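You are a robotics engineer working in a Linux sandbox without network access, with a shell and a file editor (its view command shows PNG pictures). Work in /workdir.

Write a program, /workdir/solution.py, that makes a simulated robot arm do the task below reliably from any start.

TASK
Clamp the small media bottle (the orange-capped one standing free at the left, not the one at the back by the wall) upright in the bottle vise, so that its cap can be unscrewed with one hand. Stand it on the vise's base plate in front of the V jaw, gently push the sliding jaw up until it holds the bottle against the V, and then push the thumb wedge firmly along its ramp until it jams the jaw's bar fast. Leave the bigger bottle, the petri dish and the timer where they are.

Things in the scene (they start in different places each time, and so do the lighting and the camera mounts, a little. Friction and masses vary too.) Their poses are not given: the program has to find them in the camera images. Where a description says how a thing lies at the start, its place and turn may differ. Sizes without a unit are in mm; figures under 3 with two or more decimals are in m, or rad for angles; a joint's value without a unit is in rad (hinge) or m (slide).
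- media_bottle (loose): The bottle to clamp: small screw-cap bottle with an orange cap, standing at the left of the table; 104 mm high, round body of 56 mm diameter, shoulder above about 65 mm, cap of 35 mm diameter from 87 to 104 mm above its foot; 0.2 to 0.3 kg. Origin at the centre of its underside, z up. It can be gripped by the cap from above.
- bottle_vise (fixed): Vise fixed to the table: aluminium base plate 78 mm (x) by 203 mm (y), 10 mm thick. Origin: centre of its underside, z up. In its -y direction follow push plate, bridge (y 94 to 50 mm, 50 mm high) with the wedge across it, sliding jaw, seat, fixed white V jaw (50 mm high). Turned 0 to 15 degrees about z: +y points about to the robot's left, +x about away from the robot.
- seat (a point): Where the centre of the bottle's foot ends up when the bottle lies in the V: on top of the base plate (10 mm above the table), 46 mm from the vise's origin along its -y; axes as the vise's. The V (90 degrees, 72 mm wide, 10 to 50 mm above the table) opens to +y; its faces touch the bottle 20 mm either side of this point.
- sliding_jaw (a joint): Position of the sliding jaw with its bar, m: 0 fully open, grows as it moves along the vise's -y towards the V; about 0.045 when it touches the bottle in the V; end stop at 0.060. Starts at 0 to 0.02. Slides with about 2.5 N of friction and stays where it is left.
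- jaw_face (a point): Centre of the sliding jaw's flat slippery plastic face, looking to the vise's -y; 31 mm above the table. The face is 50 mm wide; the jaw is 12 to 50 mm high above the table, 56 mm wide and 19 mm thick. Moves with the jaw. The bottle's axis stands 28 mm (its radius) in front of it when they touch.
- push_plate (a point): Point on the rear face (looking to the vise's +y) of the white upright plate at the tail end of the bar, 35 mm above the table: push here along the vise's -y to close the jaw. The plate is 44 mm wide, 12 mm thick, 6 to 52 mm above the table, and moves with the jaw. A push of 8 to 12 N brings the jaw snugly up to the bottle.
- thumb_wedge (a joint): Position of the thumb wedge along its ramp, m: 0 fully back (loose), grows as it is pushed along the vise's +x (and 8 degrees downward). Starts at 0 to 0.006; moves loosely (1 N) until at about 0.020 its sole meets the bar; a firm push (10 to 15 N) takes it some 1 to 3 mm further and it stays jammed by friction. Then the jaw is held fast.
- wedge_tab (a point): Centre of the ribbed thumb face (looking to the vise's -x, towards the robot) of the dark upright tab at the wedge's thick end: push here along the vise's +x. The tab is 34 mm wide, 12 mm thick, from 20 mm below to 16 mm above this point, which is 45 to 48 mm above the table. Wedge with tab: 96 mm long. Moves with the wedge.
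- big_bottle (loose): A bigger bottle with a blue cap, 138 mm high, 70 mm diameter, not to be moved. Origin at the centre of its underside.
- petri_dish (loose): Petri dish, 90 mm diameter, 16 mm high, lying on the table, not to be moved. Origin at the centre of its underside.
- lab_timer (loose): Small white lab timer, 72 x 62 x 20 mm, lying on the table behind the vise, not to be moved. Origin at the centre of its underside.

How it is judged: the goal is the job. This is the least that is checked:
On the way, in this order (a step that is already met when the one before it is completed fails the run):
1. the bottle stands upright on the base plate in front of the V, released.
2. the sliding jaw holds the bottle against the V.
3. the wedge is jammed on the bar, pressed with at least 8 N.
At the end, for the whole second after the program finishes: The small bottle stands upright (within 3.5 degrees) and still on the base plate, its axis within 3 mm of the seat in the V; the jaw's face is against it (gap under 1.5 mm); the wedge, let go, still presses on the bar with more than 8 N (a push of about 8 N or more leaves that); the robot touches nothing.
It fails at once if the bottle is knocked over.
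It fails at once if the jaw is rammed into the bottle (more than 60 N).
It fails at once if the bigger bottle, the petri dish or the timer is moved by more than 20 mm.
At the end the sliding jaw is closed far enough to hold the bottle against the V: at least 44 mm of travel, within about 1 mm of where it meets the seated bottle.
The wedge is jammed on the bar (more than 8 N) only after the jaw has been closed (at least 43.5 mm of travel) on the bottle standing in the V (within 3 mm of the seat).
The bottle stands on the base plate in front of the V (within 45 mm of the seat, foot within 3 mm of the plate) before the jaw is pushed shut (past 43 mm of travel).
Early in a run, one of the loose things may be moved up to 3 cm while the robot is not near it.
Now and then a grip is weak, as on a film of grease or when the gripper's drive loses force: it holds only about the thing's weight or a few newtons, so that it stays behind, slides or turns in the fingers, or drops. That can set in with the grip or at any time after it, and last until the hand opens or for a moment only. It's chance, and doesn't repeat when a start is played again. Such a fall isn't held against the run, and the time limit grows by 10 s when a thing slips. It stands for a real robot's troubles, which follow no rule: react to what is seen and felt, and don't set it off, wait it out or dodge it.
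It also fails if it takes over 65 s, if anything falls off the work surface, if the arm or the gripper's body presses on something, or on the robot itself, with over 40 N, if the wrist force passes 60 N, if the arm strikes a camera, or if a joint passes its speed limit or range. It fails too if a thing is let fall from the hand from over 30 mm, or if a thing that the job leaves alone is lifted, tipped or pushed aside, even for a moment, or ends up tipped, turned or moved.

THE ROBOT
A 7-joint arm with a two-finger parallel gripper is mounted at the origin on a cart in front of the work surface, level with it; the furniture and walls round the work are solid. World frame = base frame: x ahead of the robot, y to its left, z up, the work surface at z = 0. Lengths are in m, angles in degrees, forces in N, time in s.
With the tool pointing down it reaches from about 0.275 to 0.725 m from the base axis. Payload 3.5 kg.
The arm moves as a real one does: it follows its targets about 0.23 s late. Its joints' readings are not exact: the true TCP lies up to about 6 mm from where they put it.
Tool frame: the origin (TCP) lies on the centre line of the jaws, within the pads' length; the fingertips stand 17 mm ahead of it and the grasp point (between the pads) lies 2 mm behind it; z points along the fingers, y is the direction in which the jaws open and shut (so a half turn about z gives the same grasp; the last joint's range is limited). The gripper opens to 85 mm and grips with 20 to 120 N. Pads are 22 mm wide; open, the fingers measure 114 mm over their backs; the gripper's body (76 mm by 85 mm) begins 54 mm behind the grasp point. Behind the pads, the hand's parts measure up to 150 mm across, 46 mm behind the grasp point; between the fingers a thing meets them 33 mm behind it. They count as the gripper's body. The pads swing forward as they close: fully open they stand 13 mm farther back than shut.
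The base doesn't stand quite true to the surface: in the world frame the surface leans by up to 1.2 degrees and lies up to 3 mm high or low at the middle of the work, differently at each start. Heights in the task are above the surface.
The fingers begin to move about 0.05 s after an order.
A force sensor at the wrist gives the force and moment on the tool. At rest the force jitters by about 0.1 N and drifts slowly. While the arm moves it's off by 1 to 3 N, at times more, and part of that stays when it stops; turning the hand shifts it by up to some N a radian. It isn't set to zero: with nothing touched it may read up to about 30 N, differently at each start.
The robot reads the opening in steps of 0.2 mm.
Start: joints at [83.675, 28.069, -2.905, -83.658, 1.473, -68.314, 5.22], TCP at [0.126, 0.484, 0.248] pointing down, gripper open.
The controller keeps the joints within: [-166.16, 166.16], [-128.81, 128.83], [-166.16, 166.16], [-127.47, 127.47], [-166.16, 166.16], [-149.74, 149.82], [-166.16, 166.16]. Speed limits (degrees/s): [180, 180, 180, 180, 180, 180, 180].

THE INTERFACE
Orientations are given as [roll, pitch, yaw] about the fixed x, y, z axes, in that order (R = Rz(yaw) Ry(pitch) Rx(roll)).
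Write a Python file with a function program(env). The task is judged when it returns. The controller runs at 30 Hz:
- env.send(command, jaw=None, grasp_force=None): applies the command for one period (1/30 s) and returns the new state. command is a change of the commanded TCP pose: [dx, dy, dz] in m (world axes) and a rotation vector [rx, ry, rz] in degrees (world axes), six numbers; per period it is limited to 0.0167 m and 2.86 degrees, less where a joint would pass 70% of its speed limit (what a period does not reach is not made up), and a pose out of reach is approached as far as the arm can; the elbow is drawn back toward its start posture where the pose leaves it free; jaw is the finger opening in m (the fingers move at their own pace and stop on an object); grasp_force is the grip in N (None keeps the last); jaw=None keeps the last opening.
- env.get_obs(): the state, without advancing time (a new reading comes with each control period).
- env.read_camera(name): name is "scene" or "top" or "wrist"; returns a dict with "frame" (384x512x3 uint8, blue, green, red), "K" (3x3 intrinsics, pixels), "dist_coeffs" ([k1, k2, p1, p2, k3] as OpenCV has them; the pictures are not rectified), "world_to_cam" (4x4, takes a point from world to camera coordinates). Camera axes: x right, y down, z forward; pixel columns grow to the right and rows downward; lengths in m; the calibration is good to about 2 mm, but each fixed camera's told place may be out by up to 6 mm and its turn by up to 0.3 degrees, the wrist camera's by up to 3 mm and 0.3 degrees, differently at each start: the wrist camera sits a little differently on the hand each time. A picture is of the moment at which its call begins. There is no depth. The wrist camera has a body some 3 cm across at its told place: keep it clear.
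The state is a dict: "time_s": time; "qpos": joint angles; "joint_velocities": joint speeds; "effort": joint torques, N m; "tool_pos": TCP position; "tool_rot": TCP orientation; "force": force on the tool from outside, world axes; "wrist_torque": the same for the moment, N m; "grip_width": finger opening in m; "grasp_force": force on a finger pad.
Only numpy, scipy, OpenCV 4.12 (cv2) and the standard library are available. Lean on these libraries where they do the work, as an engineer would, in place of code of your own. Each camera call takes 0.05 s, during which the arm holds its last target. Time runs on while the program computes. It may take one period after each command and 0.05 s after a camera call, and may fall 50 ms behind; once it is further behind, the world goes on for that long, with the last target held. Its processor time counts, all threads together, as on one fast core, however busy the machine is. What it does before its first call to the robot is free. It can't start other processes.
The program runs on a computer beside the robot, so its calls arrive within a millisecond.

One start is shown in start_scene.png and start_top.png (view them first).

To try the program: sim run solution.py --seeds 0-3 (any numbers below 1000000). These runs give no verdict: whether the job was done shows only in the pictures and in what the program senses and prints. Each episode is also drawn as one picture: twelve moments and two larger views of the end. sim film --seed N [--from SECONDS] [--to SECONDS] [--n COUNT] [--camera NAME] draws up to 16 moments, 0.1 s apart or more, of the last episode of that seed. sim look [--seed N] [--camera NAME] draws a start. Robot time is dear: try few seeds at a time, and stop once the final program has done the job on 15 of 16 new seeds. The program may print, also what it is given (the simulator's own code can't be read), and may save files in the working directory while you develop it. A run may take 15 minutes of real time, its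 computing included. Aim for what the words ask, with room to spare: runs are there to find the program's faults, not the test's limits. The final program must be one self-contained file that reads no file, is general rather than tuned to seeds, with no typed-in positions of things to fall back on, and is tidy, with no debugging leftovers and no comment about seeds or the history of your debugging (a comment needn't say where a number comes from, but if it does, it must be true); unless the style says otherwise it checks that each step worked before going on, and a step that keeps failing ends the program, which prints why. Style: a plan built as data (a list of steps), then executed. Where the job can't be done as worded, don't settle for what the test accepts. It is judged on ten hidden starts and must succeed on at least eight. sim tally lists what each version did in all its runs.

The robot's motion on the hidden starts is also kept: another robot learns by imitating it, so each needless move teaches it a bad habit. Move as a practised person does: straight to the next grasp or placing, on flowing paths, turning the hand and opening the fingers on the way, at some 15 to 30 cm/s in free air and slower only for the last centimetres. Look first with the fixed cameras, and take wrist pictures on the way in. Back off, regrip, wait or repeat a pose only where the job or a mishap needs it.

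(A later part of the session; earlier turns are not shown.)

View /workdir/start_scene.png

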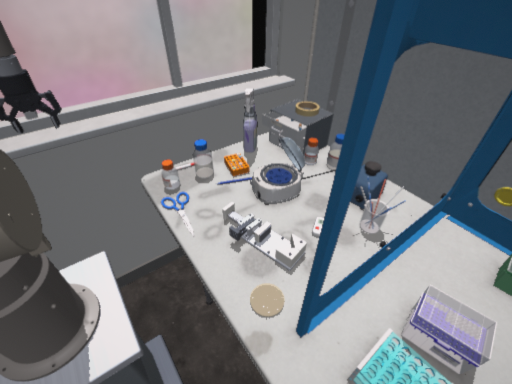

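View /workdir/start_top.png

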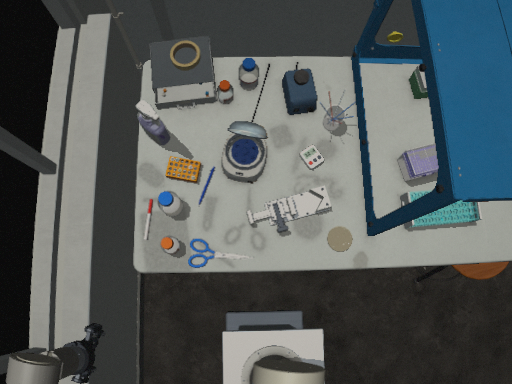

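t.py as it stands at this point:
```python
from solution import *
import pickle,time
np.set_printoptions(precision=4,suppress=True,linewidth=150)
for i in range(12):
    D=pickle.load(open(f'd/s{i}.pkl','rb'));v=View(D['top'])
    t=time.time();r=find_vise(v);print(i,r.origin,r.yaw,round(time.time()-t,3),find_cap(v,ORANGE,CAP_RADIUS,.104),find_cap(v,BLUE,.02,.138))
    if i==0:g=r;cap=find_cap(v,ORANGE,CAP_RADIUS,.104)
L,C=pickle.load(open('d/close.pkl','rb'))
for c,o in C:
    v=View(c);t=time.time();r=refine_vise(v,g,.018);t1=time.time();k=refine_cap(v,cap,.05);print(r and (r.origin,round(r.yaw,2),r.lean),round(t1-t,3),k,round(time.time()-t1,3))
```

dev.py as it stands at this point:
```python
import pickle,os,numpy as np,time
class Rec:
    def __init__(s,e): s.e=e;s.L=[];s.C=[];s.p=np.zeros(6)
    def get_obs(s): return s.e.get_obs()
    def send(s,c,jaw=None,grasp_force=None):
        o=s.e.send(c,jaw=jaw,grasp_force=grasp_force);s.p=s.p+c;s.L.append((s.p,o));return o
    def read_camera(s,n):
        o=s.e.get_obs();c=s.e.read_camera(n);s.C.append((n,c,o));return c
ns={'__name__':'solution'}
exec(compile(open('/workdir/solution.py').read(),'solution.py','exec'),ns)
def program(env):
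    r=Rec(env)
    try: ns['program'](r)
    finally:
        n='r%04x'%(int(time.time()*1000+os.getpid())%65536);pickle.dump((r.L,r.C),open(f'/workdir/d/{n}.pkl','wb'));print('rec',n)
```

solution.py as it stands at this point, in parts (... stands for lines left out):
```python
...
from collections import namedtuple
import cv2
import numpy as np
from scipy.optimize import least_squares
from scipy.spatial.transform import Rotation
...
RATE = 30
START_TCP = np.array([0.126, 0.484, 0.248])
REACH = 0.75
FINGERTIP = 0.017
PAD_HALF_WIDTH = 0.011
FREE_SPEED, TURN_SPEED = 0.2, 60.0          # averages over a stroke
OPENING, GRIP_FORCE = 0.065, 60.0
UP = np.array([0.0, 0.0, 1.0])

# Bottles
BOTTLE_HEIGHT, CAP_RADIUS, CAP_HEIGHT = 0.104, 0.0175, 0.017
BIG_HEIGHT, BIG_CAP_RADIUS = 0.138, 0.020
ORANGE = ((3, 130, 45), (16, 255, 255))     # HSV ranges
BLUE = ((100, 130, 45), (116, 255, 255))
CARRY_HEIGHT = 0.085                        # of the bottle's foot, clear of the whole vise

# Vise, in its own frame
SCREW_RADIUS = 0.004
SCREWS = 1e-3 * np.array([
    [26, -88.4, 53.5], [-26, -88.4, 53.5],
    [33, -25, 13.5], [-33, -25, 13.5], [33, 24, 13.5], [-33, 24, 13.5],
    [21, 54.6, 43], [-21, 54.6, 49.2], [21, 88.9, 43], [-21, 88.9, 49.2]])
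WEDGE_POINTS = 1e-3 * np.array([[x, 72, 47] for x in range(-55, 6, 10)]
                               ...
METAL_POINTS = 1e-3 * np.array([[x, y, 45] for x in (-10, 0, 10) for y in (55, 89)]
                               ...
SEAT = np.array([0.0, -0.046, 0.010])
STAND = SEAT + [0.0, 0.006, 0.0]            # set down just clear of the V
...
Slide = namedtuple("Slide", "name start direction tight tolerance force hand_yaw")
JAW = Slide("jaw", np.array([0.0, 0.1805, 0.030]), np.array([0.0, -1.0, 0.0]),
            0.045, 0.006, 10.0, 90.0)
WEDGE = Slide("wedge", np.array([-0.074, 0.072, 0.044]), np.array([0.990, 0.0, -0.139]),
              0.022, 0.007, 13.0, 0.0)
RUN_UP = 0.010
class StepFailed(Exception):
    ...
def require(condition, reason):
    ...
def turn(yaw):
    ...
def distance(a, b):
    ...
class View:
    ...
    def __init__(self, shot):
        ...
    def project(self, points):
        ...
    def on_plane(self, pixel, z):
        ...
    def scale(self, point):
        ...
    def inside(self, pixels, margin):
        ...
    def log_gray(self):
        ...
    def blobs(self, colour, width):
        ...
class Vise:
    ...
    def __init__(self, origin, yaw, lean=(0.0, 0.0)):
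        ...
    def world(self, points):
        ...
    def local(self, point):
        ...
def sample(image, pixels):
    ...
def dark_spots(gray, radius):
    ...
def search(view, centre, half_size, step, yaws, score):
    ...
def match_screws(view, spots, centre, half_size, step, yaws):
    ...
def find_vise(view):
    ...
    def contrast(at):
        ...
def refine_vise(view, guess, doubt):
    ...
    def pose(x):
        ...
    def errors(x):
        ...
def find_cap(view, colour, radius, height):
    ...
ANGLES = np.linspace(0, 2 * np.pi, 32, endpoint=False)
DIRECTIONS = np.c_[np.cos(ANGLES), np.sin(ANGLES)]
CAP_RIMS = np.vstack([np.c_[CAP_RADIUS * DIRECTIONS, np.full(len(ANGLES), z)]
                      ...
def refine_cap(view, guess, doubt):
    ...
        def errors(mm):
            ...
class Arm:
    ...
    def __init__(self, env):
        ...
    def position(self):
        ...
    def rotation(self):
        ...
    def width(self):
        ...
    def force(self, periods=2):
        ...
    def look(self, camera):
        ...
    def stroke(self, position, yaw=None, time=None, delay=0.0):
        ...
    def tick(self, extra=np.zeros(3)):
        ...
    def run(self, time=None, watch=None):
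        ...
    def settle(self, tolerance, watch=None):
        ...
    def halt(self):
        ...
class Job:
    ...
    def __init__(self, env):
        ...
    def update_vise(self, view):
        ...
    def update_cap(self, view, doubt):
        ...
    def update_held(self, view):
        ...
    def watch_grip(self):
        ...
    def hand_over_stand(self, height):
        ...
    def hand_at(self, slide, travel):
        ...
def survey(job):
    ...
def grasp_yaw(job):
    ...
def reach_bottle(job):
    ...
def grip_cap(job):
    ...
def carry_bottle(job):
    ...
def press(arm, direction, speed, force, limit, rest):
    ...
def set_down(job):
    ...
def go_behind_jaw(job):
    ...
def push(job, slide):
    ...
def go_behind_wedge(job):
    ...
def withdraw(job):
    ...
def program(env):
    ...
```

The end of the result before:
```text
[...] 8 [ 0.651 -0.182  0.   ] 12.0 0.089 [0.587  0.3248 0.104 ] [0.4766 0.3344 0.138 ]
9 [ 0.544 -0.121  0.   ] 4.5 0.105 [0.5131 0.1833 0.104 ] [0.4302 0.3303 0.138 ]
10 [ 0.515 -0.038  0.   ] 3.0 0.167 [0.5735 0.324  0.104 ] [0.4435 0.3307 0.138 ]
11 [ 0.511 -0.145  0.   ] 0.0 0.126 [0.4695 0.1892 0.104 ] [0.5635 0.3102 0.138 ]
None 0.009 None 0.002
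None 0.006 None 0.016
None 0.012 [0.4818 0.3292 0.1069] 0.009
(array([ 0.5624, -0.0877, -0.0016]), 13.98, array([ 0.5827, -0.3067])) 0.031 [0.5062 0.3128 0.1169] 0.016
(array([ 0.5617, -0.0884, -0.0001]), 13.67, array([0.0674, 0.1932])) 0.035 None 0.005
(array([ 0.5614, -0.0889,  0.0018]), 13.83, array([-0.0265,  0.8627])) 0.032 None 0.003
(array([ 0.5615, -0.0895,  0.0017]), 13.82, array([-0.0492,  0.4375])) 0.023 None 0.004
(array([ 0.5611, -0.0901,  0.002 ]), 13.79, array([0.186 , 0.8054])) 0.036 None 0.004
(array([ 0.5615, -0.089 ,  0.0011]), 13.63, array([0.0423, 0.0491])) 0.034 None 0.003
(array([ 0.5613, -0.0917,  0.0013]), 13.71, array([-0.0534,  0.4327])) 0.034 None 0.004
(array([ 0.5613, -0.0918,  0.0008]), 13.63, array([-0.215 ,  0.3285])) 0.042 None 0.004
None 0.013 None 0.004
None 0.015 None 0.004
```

```bash
cd /workdir; cat > t2.py <<'E'
from solution import *
import pickle
L,C=pickle.load(open('d/close.pkl','rb'))
out=[]
for k,(x,y) in ((1,(420,55)),(2,(305,95)),(3,(110,130))):
    v=View(C[k][0]);f=v.frame[y-40:y+40,x-50:x+50];h=cv2.cvtColor(f,cv2.COLOR_BGR2HSV)
    m=cv2.inRange(h,*ORANGE);print(h[40,20:80:4].tolist())
    out.append(np.vstack([f,cv2.merge([m]*3)]))
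cv2.imwrite('a.png',cv2.resize(np.hstack(out),None,fx=5,fy=5,interpolation=0))
E
python3 t2.py
```

View /workdir/a.png

```text
[[101, 9, 224], [7, 103, 111], [7, 105, 109], [8, 138, 142], [8, 169, 213], [10, 181, 234], [10, 183, 233], [10, 183, 233], [10, 181, 232], [10, 185, 230], [10, 185, 231], [10, 184, 231], [10, 186, 229], [10, 186, 228], [18, 26, 197]]
[[106, 16, 202], [107, 17, 205], [0, 17, 152], [9, 175, 185], [9, 183, 215], [9, 187, 216], [9, 188, 217], [9, 187, 217], [9, 186, 217], [9, 187, 217], [9, 186, 219], [9, 187, 216], [9, 186, 214], [9, 186, 215], [17, 25, 145]]
[[30, 5, 199], [9, 155, 170], [10, 213, 182], [10, 213, 183], [10, 205, 185], [10, 212, 184], [11, 212, 182], [10, 210, 185], [10, 209, 183], [10, 208, 184], [10, 211, 184], [9, 191, 108], [10, 181, 89], [9, 166, 89], [98, 17, 182]]
```

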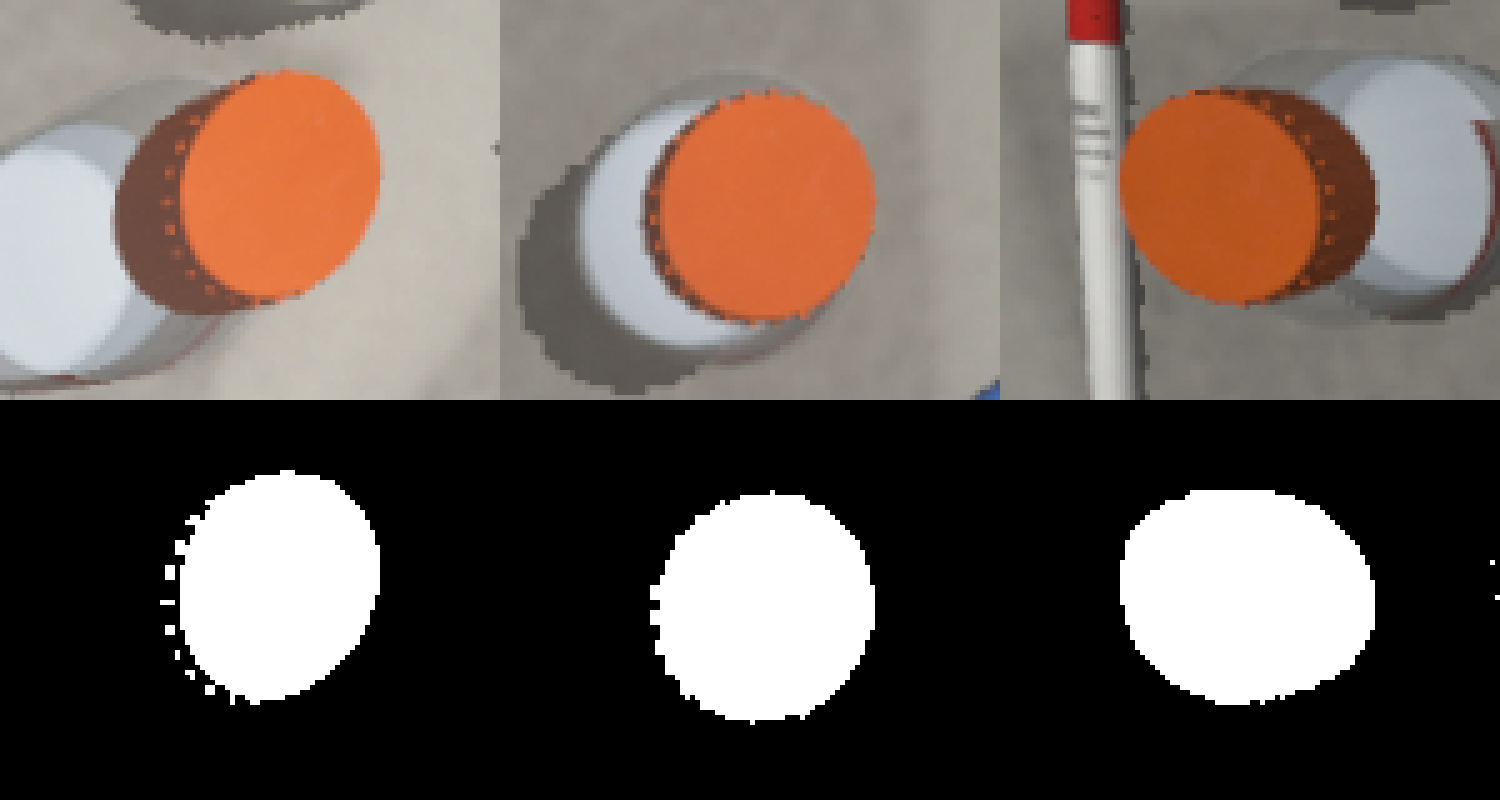

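```bash
cd /workdir; sed -i 's/ORANGE = ((3, 130, 45), (16, 255, 255))  /ORANGE = ((4, 75, 35), (16, 255, 255))   /' solution.py; python3 t.py | cut -c1-150 | head -17; sim run dev.py --seeds 1
```

```text
0 [ 0.555 -0.08   0.   ] 15.0 0.16 [0.4748 0.3354 0.104 ] [0.5818 0.3176 0.138 ]
1 [ 0.511 -0.082  0.   ] 0.0 0.163 [0.3934 0.3573 0.104 ] [0.5884 0.3105 0.138 ]
2 [ 0.567 -0.162  0.   ] 1.5 0.174 [0.5313 0.1806 0.104 ] [0.5854 0.2975 0.138 ]
3 [ 0.56  -0.085  0.   ] 3.0 0.17 [0.4473 0.2909 0.104 ] [0.5808 0.2966 0.138 ]
4 [ 0.581 -0.18   0.   ] 9.0 0.171 [0.5463 0.3012 0.104 ] [0.4197 0.3286 0.138 ]
5 [ 0.495 -0.05   0.   ] 1.5 0.184 [0.4653 0.3342 0.104 ] [0.56   0.3073 0.138 ]
6 [ 0.576 -0.186  0.   ] 6.0 0.151 [0.557  0.3036 0.104 ] [0.4233 0.3239 0.138 ]
7 [ 0.567 -0.12   0.   ] 12.0 0.174 [0.5468 0.3267 0.104 ] [0.4459 0.3241 0.138 ]
8 [ 0.651 -0.182  0.   ] 12.0 0.187 [0.5871 0.3256 0.104 ] [0.4766 0.3344 0.138 ]
9 [ 0.544 -0.121  0.   ] 4.5 0.189 [0.5146 0.1838 0.104 ] [0.4302 0.3303 0.138 ]
10 [ 0.515 -0.038  0.   ] 3.0 0.175 [0.5749 0.3223 0.104 ] [0.4435 0.3307 0.138 ]
11 [ 0.511 -0.145  0.   ] 0.0 0.176 [0.4703 0.1895 0.104 ] [0.5635 0.3102 0.138 ]
None 0.012 None 0.004
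None 0.009 [0.4753 0.3361 0.1195] 0.017
None 0.009 [0.4814 0.3312 0.1143] 0.013
(array([ 0.5624, -0.0877, -0.0016]), 13.98, array([ 0.5827, -0.3067])) 0.034 [0.5065 0.311  0.1202] 0.015
(array([ 0.5617, -0.0884, -0.0001]), 13.67, array([0.0674, 0.1932])) 0.027 None 0.004
seed 1: ran (20.08 s)
  peaks (forces smoothed over 0.04 s; joint_speed as a share of its limit): {'wrist_N': 19.12, 'joint_speed': 0.46}
  printed:
    DBG [0.4748 0.3354 0.104 ] [0.5818 0.3176 0.138 ] [ 0.555 -0.078  0.   ] 15.0
    DBG cap 1.3167 [0.4746 0.3374 0.1209]
    DBG cap 1.6667 [0.481  0.3324 0.1161]
    DBG cap 2.1167 [0.4841 0.3303 0.1147]
    DBG cap 2.5 [0.5071 0.3202 0.1136]
    DBG grip 0.032203999999999997 [-0.0012 -0.0003  0.0006]
    DBG held 4.15 [ 0.0011 -0.0008  0.0015]
    DBG vise 4.15 None
    DBG held 5.4 [ 0.0016 -0.0006  0.0004]
    DBG vise 5.4 None
    DBG held 5.75 [ 0.0015 -0.0005  0.0007]
    DBG vise 5.75 (array([ 0.5626, -0.0908, -0.0005]), 15.022827918354452, array([0.4861, 0.4451]))
    DBG held 6.0667 [ 0.0017 -0.0005  0.0002]
    DBG vise 6.0667 (array([ 0.5609, -0.0915,  0.003 ]), 13.955124597341758, array([0.2093, 1.2635]))
    DBG held 6.45 [ 0.0018 -0.0006  0.0002]
    DBG vise 6.45 (array([ 0.561 , -0.0917,  0.0018]), 14.169324962835715, array([0.315 , 1.6786]))
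    DBG down 7.3333 True [ 0.0007 -0.0004  0.008 ]
    DBG vise 8.2333 (array([ 0.5609, -0.0917,  0.002 ]), 13.811701557452952, array([0.4467, 1.1844]))
    DBG cap 8.2333 [ 0.5729 -0.1304  0.1244]
    DBG push 12.4167 True 0.04335902380351076 13.601794906881619
    DBG vise 14.0833 (array([ 0.5607, -0.0897,  0.0018]), 13.980856785196826, array([0.2972, 1.1994]))
    DBG push 17.4333 True 0.022829128455737147 13.271594603817823
    DBG vise 18.7333 (array([ 0.561 , -0.0895,  0.0026]), 13.807553103093268, array([0.1555, 0.9787]))
    DBG cap 18.7333 [ 0.5718 -0.1282  0.1271]
    DBG end [-0.0008 -0.0393  0.1248]
    rec rdace
seed 1 drawn, picture: /workdir/pics/film_14_1.png
1 run
```

View /workdir/pics/film_14_1.png

```bash
cd /workdir; cat > show.py <<'E'
import pickle,sys,cv2,numpy as np
np.set_printoptions(precision=1,suppress=True,linewidth=150)
L,C=pickle.load(open(f'd/{sys.argv[1]}.pkl','rb'))
f=[cv2.putText(c['frame'].copy(),'%.2f'%o['time_s'],(5,25),0,.8,(0,255,0),2) for n,c,o in C];f+=[f[0]*0]*(-len(f)%4)
cv2.imwrite('a.png',np.vstack([np.hstack(f[i:i+4]) for i in range(0,len(f),4)]))
a=list(map(float,sys.argv[2:]))
for t0,t1,k in zip(a[::3],a[1::3],a[2::3]):
  for p,o in [l for l in L if t0<=l[1]['time_s']<=t1][::int(k)]:
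    print('%.2f'%o['time_s'],(p[:3]+[.126,.484,.248])*1e3,o['tool_pos']*1e3,o['force'],'%.1f %.0f'%(o['grip_width']*1e3,o['grasp_force']))
  print()
E
python3 show.py rdace 0 .4 2 2.5 4.2 2 6.7 7.9 1 10 13 2 15 17.6 2
```

View /workdir/a.png

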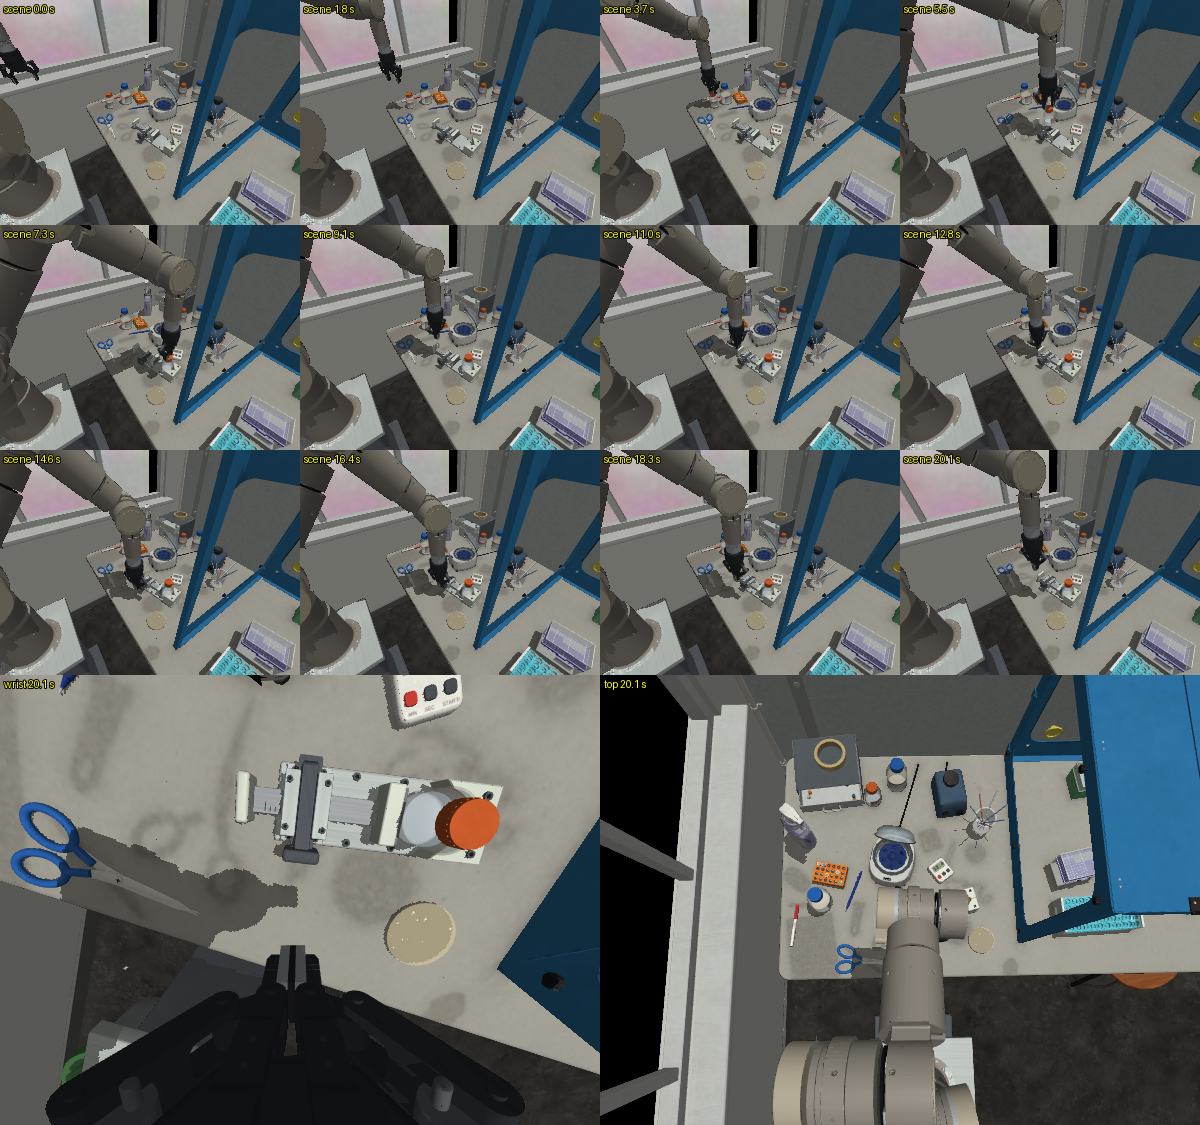

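```text
0.08 [126.3 483.9 247.9] [124.7 480.4 242.3] [  2.9 -17.   -7.7] 85.3 0
0.15 [128.7 482.8 247.5] [124.7 480.4 242.2] [  2.8 -17.   -7.7] 79.8 0
0.22 [133.3 480.9 246.8] [124.7 480.4 242.2] [  2.9 -17.   -7.7] 70.9 0
0.28 [140.  478.  245.6] [125.2 480.3 242.3] [  2.3 -16.7  -7.7] 65.1 0
0.35 [148.6 474.4 244.2] [128.3 479.8 242.9] [  2.2 -16.8  -7.6] 65.1 0

2.50 [484.1 330.3 129.6] [482.2 332.3 156.3] [ -0.6 -17.3  -7.6] 65.1 0
2.62 [487.  329.1 123.4] [483.2 330.9 141.8] [ -0.3 -17.4  -7.5] 65.1 0
2.68 [493.7 326.1 118.4] [483.5 330.4 135.6] [ -1.2 -18.   -7.8] 65.1 0
2.75 [501.1 322.8 115. ] [485.2 330.2 130.9] [ -1.4 -17.4  -7.2] 65.1 0
2.82 [506.3 320.5 113.7] [488.4 328.5 125.7] [ -1.6 -17.4  -7. ] 65.1 0
2.88 [507.1 320.2 113.6] [492.9 325.1 120.5] [ -1.5 -17.3  -8. ] 65.1 0
2.95 [507.1 320.2 113.6] [498.6 322.2 117. ] [ -1.1 -18.   -8. ] 65.1 0
3.02 [507.1 320.2 113.6] [503.1 320.5 115.4] [ -0.2 -17.9  -8. ] 65.1 0
3.08 [507.1 320.2 113.6] [505.3 319.9 114.7] [ -0.6 -17.8  -7.9] 65.1 0
3.15 [507.1 320.2 113.6] [506.3 319.9 114.5] [ -0.7 -17.5  -7.8] 59.1 0
3.22 [507.1 320.2 113.6] [506.8 320.1 114.2] [ -0.7 -17.5  -7.8] 49.5 0
3.28 [507.1 320.2 113.6] [507.1 320.3 113.8] [ -0.8 -17.5  -8. ] 39.3 0
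3.35 [507.1 320.2 113.6] [508.2 320.2 114.2] [ -0.1 -17.7  -6.4] 32.2 59
3.42 [507.1 320.2 113.6] [508.3 320.3 114.2] [ -1.4 -18.8  -1.6] 32.2 59
3.48 [507.1 320.2 115.1] [508.3 320.3 114.2] [ -1.7 -18.8  -1.4] 32.2 60
3.55 [507.1 320.2 119.3] [508.2 320.3 114.2] [ -1.5 -18.6  -2.8] 32.2 59
3.62 [507.1 320.2 125.5] [508.1 320.4 114.3] [ -0.9 -18.4  -9.3] 32.2 60
3.68 [507.1 320.2 133.3] [507.5 320.7 115.3] [ -0.7 -17.2 -12.1] 32.2 60
3.75 [507.1 320.2 142.2] [506.3 320.  118.8] [ -0.3 -17.2 -11.4] 32.2 60
3.82 [507.2 319.  151.6] [505.8 319.1 124.3] [ -0.9 -17.8 -11.9] 32.2 60
3.88 [507.7 315.6 161. ] [506.5 319.3 132.1] [ -1.  -17.8 -11.2] 32.2 60
3.95 [508.4 310.  169.9] [507.4 319.4 141. ] [ -1.5 -17.3 -11.9] 32.2 60
4.02 [509.4 302.5 177.7] [507.9 318.2 150.1] [ -1.1 -16.7 -11.1] 32.2 60
4.08 [510.7 293.2 183.9] [508.4 314.9 158.9] [ -0.9 -16.9 -10.7] 32.2 60
4.15 [512.2 282.2 188.1] [509.5 309.8 167.6] [ -1.1 -17.6 -10.5] 32.2 60

6.70 [ 572.  -132.   152.5] [ 572.8 -132.5  173.7] [  3.5 -16.1  -9.9] 32.2 60
6.73 [ 572.  -132.1  148.8] [ 572.9 -132.3  171. ] [  4.1 -15.9  -9.8] 32.2 60
6.77 [ 572.1 -132.1  145.3] [ 573.  -132.2  168.1] [  4.3 -15.5 -10.1] 32.2 60
6.80 [ 572.1 -132.1  141.9] [ 573.  -132.1  164.8] [  4.1 -15.  -11.1] 32.2 60
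6.83 [ 572.1 -132.1  138.6] [ 572.9 -132.2  161.5] [  4.3 -14.7  -9.2] 32.2 60
6.87 [ 572.1 -132.1  135.6] [ 572.7 -132.1  157.9] [  4.8 -14.7 -10.9] 32.2 60
6.90 [ 572.1 -132.1  132.8] [ 572.6 -132.2  154.4] [  4.4 -15.7 -10.8] 32.2 60
6.93 [ 572.1 -132.1  130.1] [ 572.5 -132.2  150.8] [  3.6 -15.1 -10.8] 32.2 60
6.97 [ 572.1 -132.1  127.8] [ 572.5 -132.2  147.4] [  3.8 -15.1 -10.3] 32.2 60
7.00 [ 572.1 -132.1  125.7] [ 572.5 -132.2  144.1] [  4.1 -15.5 -10.8] 32.2 60
7.03 [ 572.1 -132.1  123.9] [ 572.5 -132.2  140.9] [  4.3 -15.3 -10.9] 32.2 60
7.07 [ 572.1 -132.1  122.4] [ 572.5 -132.2  138. ] [  4.3 -15.7 -10.9] 32.2 60
7.10 [ 572.1 -132.1  121.4] [ 572.5 -132.2  135.2] [  3.8 -15.2 -10.7] 32.2 60
7.13 [ 572.1 -132.1  120.7] [ 572.5 -132.2  132.6] [  3.8 -14.9 -10.4] 32.2 60
7.17 [ 572.1 -132.1  120.5] [ 572.4 -132.2  130.3] [  3.9 -14.9 -11.2] 32.2 60
7.20 [ 572.1 -132.1  120.1] [ 572.4 -132.2  128.2] [  3.8 -15.3 -11.2] 32.2 60
7.23 [ 572.1 -132.1  119.7] [ 572.4 -132.2  126.5] [  4.1 -15.6 -11.3] 32.2 60
7.27 [ 572.1 -132.1  119.3] [ 572.4 -132.2  125. ] [  4.1 -15.6 -11.1] 32.2 60
7.30 [ 572.1 -132.1  118.9] [ 572.4 -132.2  123.9] [  3.9 -15.6 -11.2] 32.2 60
7.33 [ 572.1 -132.1  118.5] [ 572.8 -132.5  123.4] [  3.5 -15.8  -3.2] 32.2 60
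7.37 [ 572.1 -132.1  118.5] [ 573.1 -132.8  123.4] [  2.9 -14.6   1.9] 32.2 61
7.40 [ 572.1 -132.1  118.5] [ 573.2 -133.   123.1] [  3.  -14.9  -0.2] 33.7 23
7.43 [ 572.1 -132.1  118.5] [ 573.1 -132.8  122.1] [  4.  -15.3  -7.1] 38.2 0
7.47 [ 572.1 -132.1  118.5] [ 573.  -132.5  121.1] [  4.1 -15.3  -7.9] 43.0 0
7.50 [ 572.1 -132.1  118.5] [ 573.  -132.4  120.5] [  4.  -15.2  -7.7] 48.0 0
7.53 [ 572.1 -132.1  118.5] [ 573.1 -132.4  120.2] [  4.4 -15.3  -7.6] 52.8 0
7.57 [ 572.1 -132.1  118.5] [ 572.8 -132.4  119.8] [  4.  -15.4  -7.6] 57.8 0
7.60 [ 572.1 -132.1  118.5] [ 572.5 -132.4  119.4] [  4.2 -15.2  -7.9] 62.6 0
7.63 [ 572.1 -132.1  119. ] [ 572.3 -132.3  119.1] [  4.3 -15.3  -7.9] 64.7 0
7.67 [ 572.1 -132.1  120.4] [ 572.1 -132.3  118.9] [  4.3 -15.6  -7.8] 64.9 0
7.70 [ 572.1 -132.1  122.6] [ 572.  -132.3  118.8] [  4.5 -15.5  -7.6] 65.1 0
7.73 [ 572.1 -132.1  125.5] [ 571.7 -132.3  118.6] [  4.3 -15.4  -7.5] 65.1 0
7.77 [ 572.1 -132.1  128.9] [ 571.6 -132.2  118.6] [  4.  -15.4  -7.9] 65.1 0
7.80 [ 572.1 -132.1  132.6] [ 571.8 -132.2  118.9] [  4.3 -15.4  -7.6] 65.1 0
7.83 [ 572.1 -132.1  136.5] [ 571.9 -132.2  119.6] [  4.4 -15.3  -7.7] 65.1 0
7.87 [ 572.1 -132.1  140.5] [ 571.5 -132.1  120.4] [  4.3 -15.3  -8.5] 65.1 0
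7.90 [ 572.1 -132.1  144.4] [ 571.2 -132.   121.9] [  4.  -15.4  -8.8] 65.1 0

10.02 [518.1  84.6  51.3] [514.9  97.5  52.5] [  4.3 -14.9  -8. ] 0.0 0
10.08 [519.3  79.9  51.2] [515.2  93.6  52. ] [  4.6 -15.3  -7.8] 0.0 0
10.15 [520.4  75.2  51.2] [516.4  89.7  51.7] [  2.5 -11.7  -8. ] 0.0 0
10.22 [521.6  70.6  51.1] [517.6  86.   51.5] [  1.1 -12.8  -5.6] 0.0 2
10.28 [522.6  66.4  51.1] [519.   81.5  51.4] [  1.4 -13.2  -6.1] 0.0 2
10.35 [523.5  62.7  51. ] [520.3  76.5  51.4] [  1.3 -13.3  -6.2] 0.0 2
10.42 [524.3  59.7  51. ] [521.4  71.9  51.3] [  0.9 -13.1  -6.2] 0.0 2
10.48 [524.8  57.5  51. ] [522.5  67.7  51.3] [  1.7 -13.3  -6.2] 0.0 1
10.55 [525.1  56.3  50.9] [523.5  64.   51.3] [  1.3 -13.5  -6.8] 0.0 1
10.62 [525.2  56.   50.9] [524.3  61.   51.2] [  1.9 -13.4  -6.8] 0.0 1
10.68 [525.2  55.6  50.9] [524.8  58.7  51.2] [  1.4 -13.9  -6.6] 0.0 1
10.75 [525.3  55.3  50.9] [525.2  57.4  51.2] [  1.7 -13.5  -6.8] 0.0 1
10.82 [525.4  55.   50.9] [525.4  56.6  51.2] [  1.5 -13.3  -6.7] 0.0 1
10.88 [525.5  54.7  50.9] [525.5  56.1  51.2] [  1.8 -13.5  -6.6] 0.0 1
10.95 [525.6  54.3  50.9] [525.7  55.6  51.2] [  1.7 -13.2  -6.6] 0.0 1
11.02 [525.6  54.   50.9] [525.8  55.2  51.2] [  1.6 -13.3  -6.7] 0.0 1
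11.08 [525.7  53.7  50.9] [525.9  54.8  51.2] [  1.4 -13.3  -6.5] 0.0 1
11.15 [525.8  53.4  50.9] [526.   54.4  51.2] [  1.6 -13.4  -7. ] 0.0 1
11.22 [525.9  53.1  50.9] [526.1  54.   51.2] [  1.6 -13.3  -6.6] 0.0 1
11.28 [526.   52.7  50.9] [526.2  53.6  51.2] [  1.6 -13.5  -6.8] 0.0 1
11.35 [526.   52.4  50.9] [526.2  53.3  51.2] [  1.4 -12.6  -6.5] 0.0 2
11.42 [526.1  52.1  50.9] [526.3  53.3  51.2] [  0.8 -12.   -5.7] 0.0 2
11.48 [526.2  51.8  50.9] [526.3  53.2  51.2] [  0.3 -11.1  -4.8] 0.0 3
11.55 [526.3  51.4  50.9] [526.3  53.   51.2] [  0.3 -10.9  -4.5] 0.0 3
11.62 [526.4  51.1  50.9] [526.4  52.6  51.2] [  0.  -11.   -4.9] 0.0 3
11.68 [526.4  50.8  50.9] [526.5  52.3  51.2] [  0.2 -11.2  -4.9] 0.0 3
11.75 [526.5  50.5  50.9] [526.5  52.2  51.2] [-0.3 -9.7 -3.9] 0.0 3
11.82 [526.6  50.1  50.9] [526.5  52.1  51.1] [-0.9 -9.1 -3.1] 0.0 4
11.88 [526.7  49.8  50.9] [526.5  52.1  51.1] [-1.4 -8.2 -2.4] 0.0 4
11.95 [526.7  49.7  50.9] [526.6  52.1  51.1] [-1.9 -7.4 -1.6] 0.0 5
12.02 [526.7  49.7  50.9] [526.6  52.1  51.1] [-2.3 -6.5 -0.8] 0.0 5
12.08 [526.7  49.7  50.9] [526.6  52.1  51.1] [-2.6 -5.9 -0.3] 0.0 6
12.15 [526.7  49.7  50.9] [526.6  52.   51.1] [-3.1 -5.1  0.1] 0.0 6
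12.22 [526.7  49.7  50.9] [526.6  52.   51.1] [-3.2 -4.5  0.7] 0.0 6
12.28 [526.7  49.7  50.9] [526.6  52.   51.1] [-3.5 -3.8  1.1] 0.0 7
12.35 [526.7  49.7  50.9] [526.6  52.   51.1] [-3.7 -3.3  1.6] 0.0 7
12.42 [526.7  49.7  50.9] [526.6  52.   51.1] [-4.  -2.8  2.1] 0.0 7
12.48 [526.4  50.8  50.9] [526.6  52.   51.1] [-4.3 -2.   2.4] 0.0 8
12.55 [525.7  53.6  50.9] [526.6  52.   51.1] [-4.2 -1.8  2.5] 0.0 8
12.62 [524.8  57.3  51. ] [526.6  52.   51.1] [-2.7 -4.3  0.2] 0.0 6
12.68 [522.5  60.6  51.3] [526.5  52.1  51.2] [ 0.4 -9.8 -5.6] 0.0 3
12.75 [517.8  62.4  52.1] [526.6  52.3  51.4] [  3.7 -16.2  -7.8] 0.0 0
12.82 [511.4  62.   53.4] [526.8  54.3  51.9] [  5.6 -15.9  -7.1] 0.0 0
12.88 [503.6  60.1  55. ] [523.2  57.6  51. ] [  5.  -15.2  -8.2] 0.0 0
12.95 [494.6  57.8  56.8] [517.8  59.7  51.4] [  4.9 -14.8  -7.4] 0.0 0

15.00 [476.1 -37.2  64.4] [470.3 -39.6  65.7] [ -1.4 -18.9  -6.7] 0.0 0
15.07 [476.9 -36.9  64.2] [472.4 -39.   65.3] [ -1.6 -18.7  -7.1] 0.0 0
15.13 [477.3 -36.8  64.2] [474.1 -38.4  65. ] [ -1.6 -19.   -7.2] 0.0 0
15.20 [477.6 -36.7  64.1] [475.5 -37.9  64.7] [ -1.5 -18.9  -7.7] 0.0 0
15.27 [477.9 -36.6  64. ] [476.3 -37.6  64.3] [ -1.5 -17.9  -7. ] 0.0 0
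15.33 [478.2 -36.5  64. ] [476.6 -37.3  63.7] [ -1.6 -18.1  -7.2] 0.0 0
15.40 [478.5 -36.5  63.9] [476.8 -37.1  63.3] [ -1.4 -18.1  -7.1] 0.0 0
15.47 [478.9 -36.4  63.9] [477.4 -36.9  63.4] [ -1.8 -18.4  -8.9] 0.0 1
15.53 [479.2 -36.3  63.8] [478.1 -36.7  63.7] [ -2.2 -17.8  -9.1] 0.0 1
15.60 [479.5 -36.2  63.8] [479.3 -36.5  64.1] [ -2.1 -17.9  -9. ] -0.0 1
15.67 [479.8 -36.1  63.7] [479.8 -36.5  64.2] [ -2.1 -17.8  -9. ] -0.0 1
15.73 [480.1 -36.1  63.7] [479.9 -36.4  64.2] [ -2.  -17.5  -8.5] -0.0 0
15.80 [480.4 -36.   63.6] [480.1 -36.4  64.1] [ -2.  -17.5  -8.4] -0.0 0
15.87 [480.8 -35.9  63.6] [480.3 -36.3  64.1] [ -2.2 -17.6  -8.2] -0.0 0
15.93 [481.1 -35.8  63.5] [480.6 -36.3  64. ] [ -2.2 -17.3  -8. ] -0.0 0
16.00 [481.4 -35.7  63.5] [480.9 -36.2  64. ] [ -2.2 -17.4  -8. ] -0.0 0
16.07 [481.7 -35.7  63.4] [481.2 -36.1  63.9] [ -2.3 -17.3  -7.9] -0.0 0
16.13 [482.  -35.6  63.4] [481.5 -36.1  63.9] [ -2.4 -17.2  -7.7] -0.0 0
16.20 [482.4 -35.5  63.3] [481.7 -36.   63.8] [ -3.1 -17.2  -6.7] -0.0 1
16.27 [482.7 -35.4  63.3] [481.8 -36.   63.8] [ -3.7 -17.   -5.7] -0.0 1
16.33 [483.  -35.3  63.2] [482.  -36.   63.7] [ -4.3 -17.   -4.7] -0.0 2
16.40 [483.3 -35.3  63.2] [482.2 -35.9  63.7] [ -5.1 -17.1  -3.7] -0.0 2
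16.47 [483.6 -35.2  63.1] [482.4 -35.9  63.6] [ -6.  -16.9  -2.5] -0.0 2
16.53 [484.  -35.1  63. ] [482.7 -35.9  63.6] [ -7.  -16.8  -1.4] -0.0 3
16.60 [484.3 -35.   63. ] [482.8 -35.8  63.5] [ -7.6 -17.   -0.8] -0.0 3
16.67 [484.6 -34.9  62.9] [482.9 -35.8  63.5] [ -8.  -17.1  -0.9] -0.0 3
16.73 [484.9 -34.9  62.9] [483.  -35.8  63.4] [ -8.5 -17.1   0.3] -0.0 4
16.80 [485.2 -34.8  62.8] [483.2 -35.8  63.4] [ -9.2 -17.1   1.3] -0.0 4
16.87 [485.6 -34.7  62.8] [483.3 -35.7  63.4] [ -9.7 -17.    2. ] -0.0 4
16.93 [485.9 -34.6  62.7] [483.5 -35.7  63.4] [-10.4 -16.9   3. ] -0.0 5
17.00 [485.9 -34.6  62.7] [483.7 -35.7  63.3] [-11.1 -16.9   4.1] -0.0 5
17.07 [485.9 -34.6  62.7] [483.7 -35.7  63.2] [-11.9 -17.1   4.7] -0.0 5
17.13 [485.9 -34.6  62.7] [483.8 -35.7  63.2] [-12.4 -17.1   5.3] -0.0 5
17.20 [485.9 -34.6  62.7] [483.8 -35.7  63.2] [-12.8 -16.9   5.7] -0.0 6
17.27 [485.9 -34.6  62.7] [483.8 -35.7  63.2] [-12.9 -16.9   6. ] -0.0 6
17.33 [485.9 -34.6  62.7] [483.8 -35.7  63.2] [-13.2 -16.8   6. ] -0.0 6
17.40 [485.9 -34.6  62.7] [483.9 -35.6  63.2] [-11.9 -17.2   3.6] -0.0 5
17.47 [485.4 -34.7  62.8] [484.  -35.6  63.2] [-12.4 -17.    4.1] -0.0 6
17.53 [482.4 -35.5  63.3] [483.9 -35.6  63.1] [-12.1 -17.    4.7] -0.0 5
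17.60 [477.6 -36.7  64.1] [483.9 -35.6  63.2] [-10.8 -17.    3.4] -0.0 5
```

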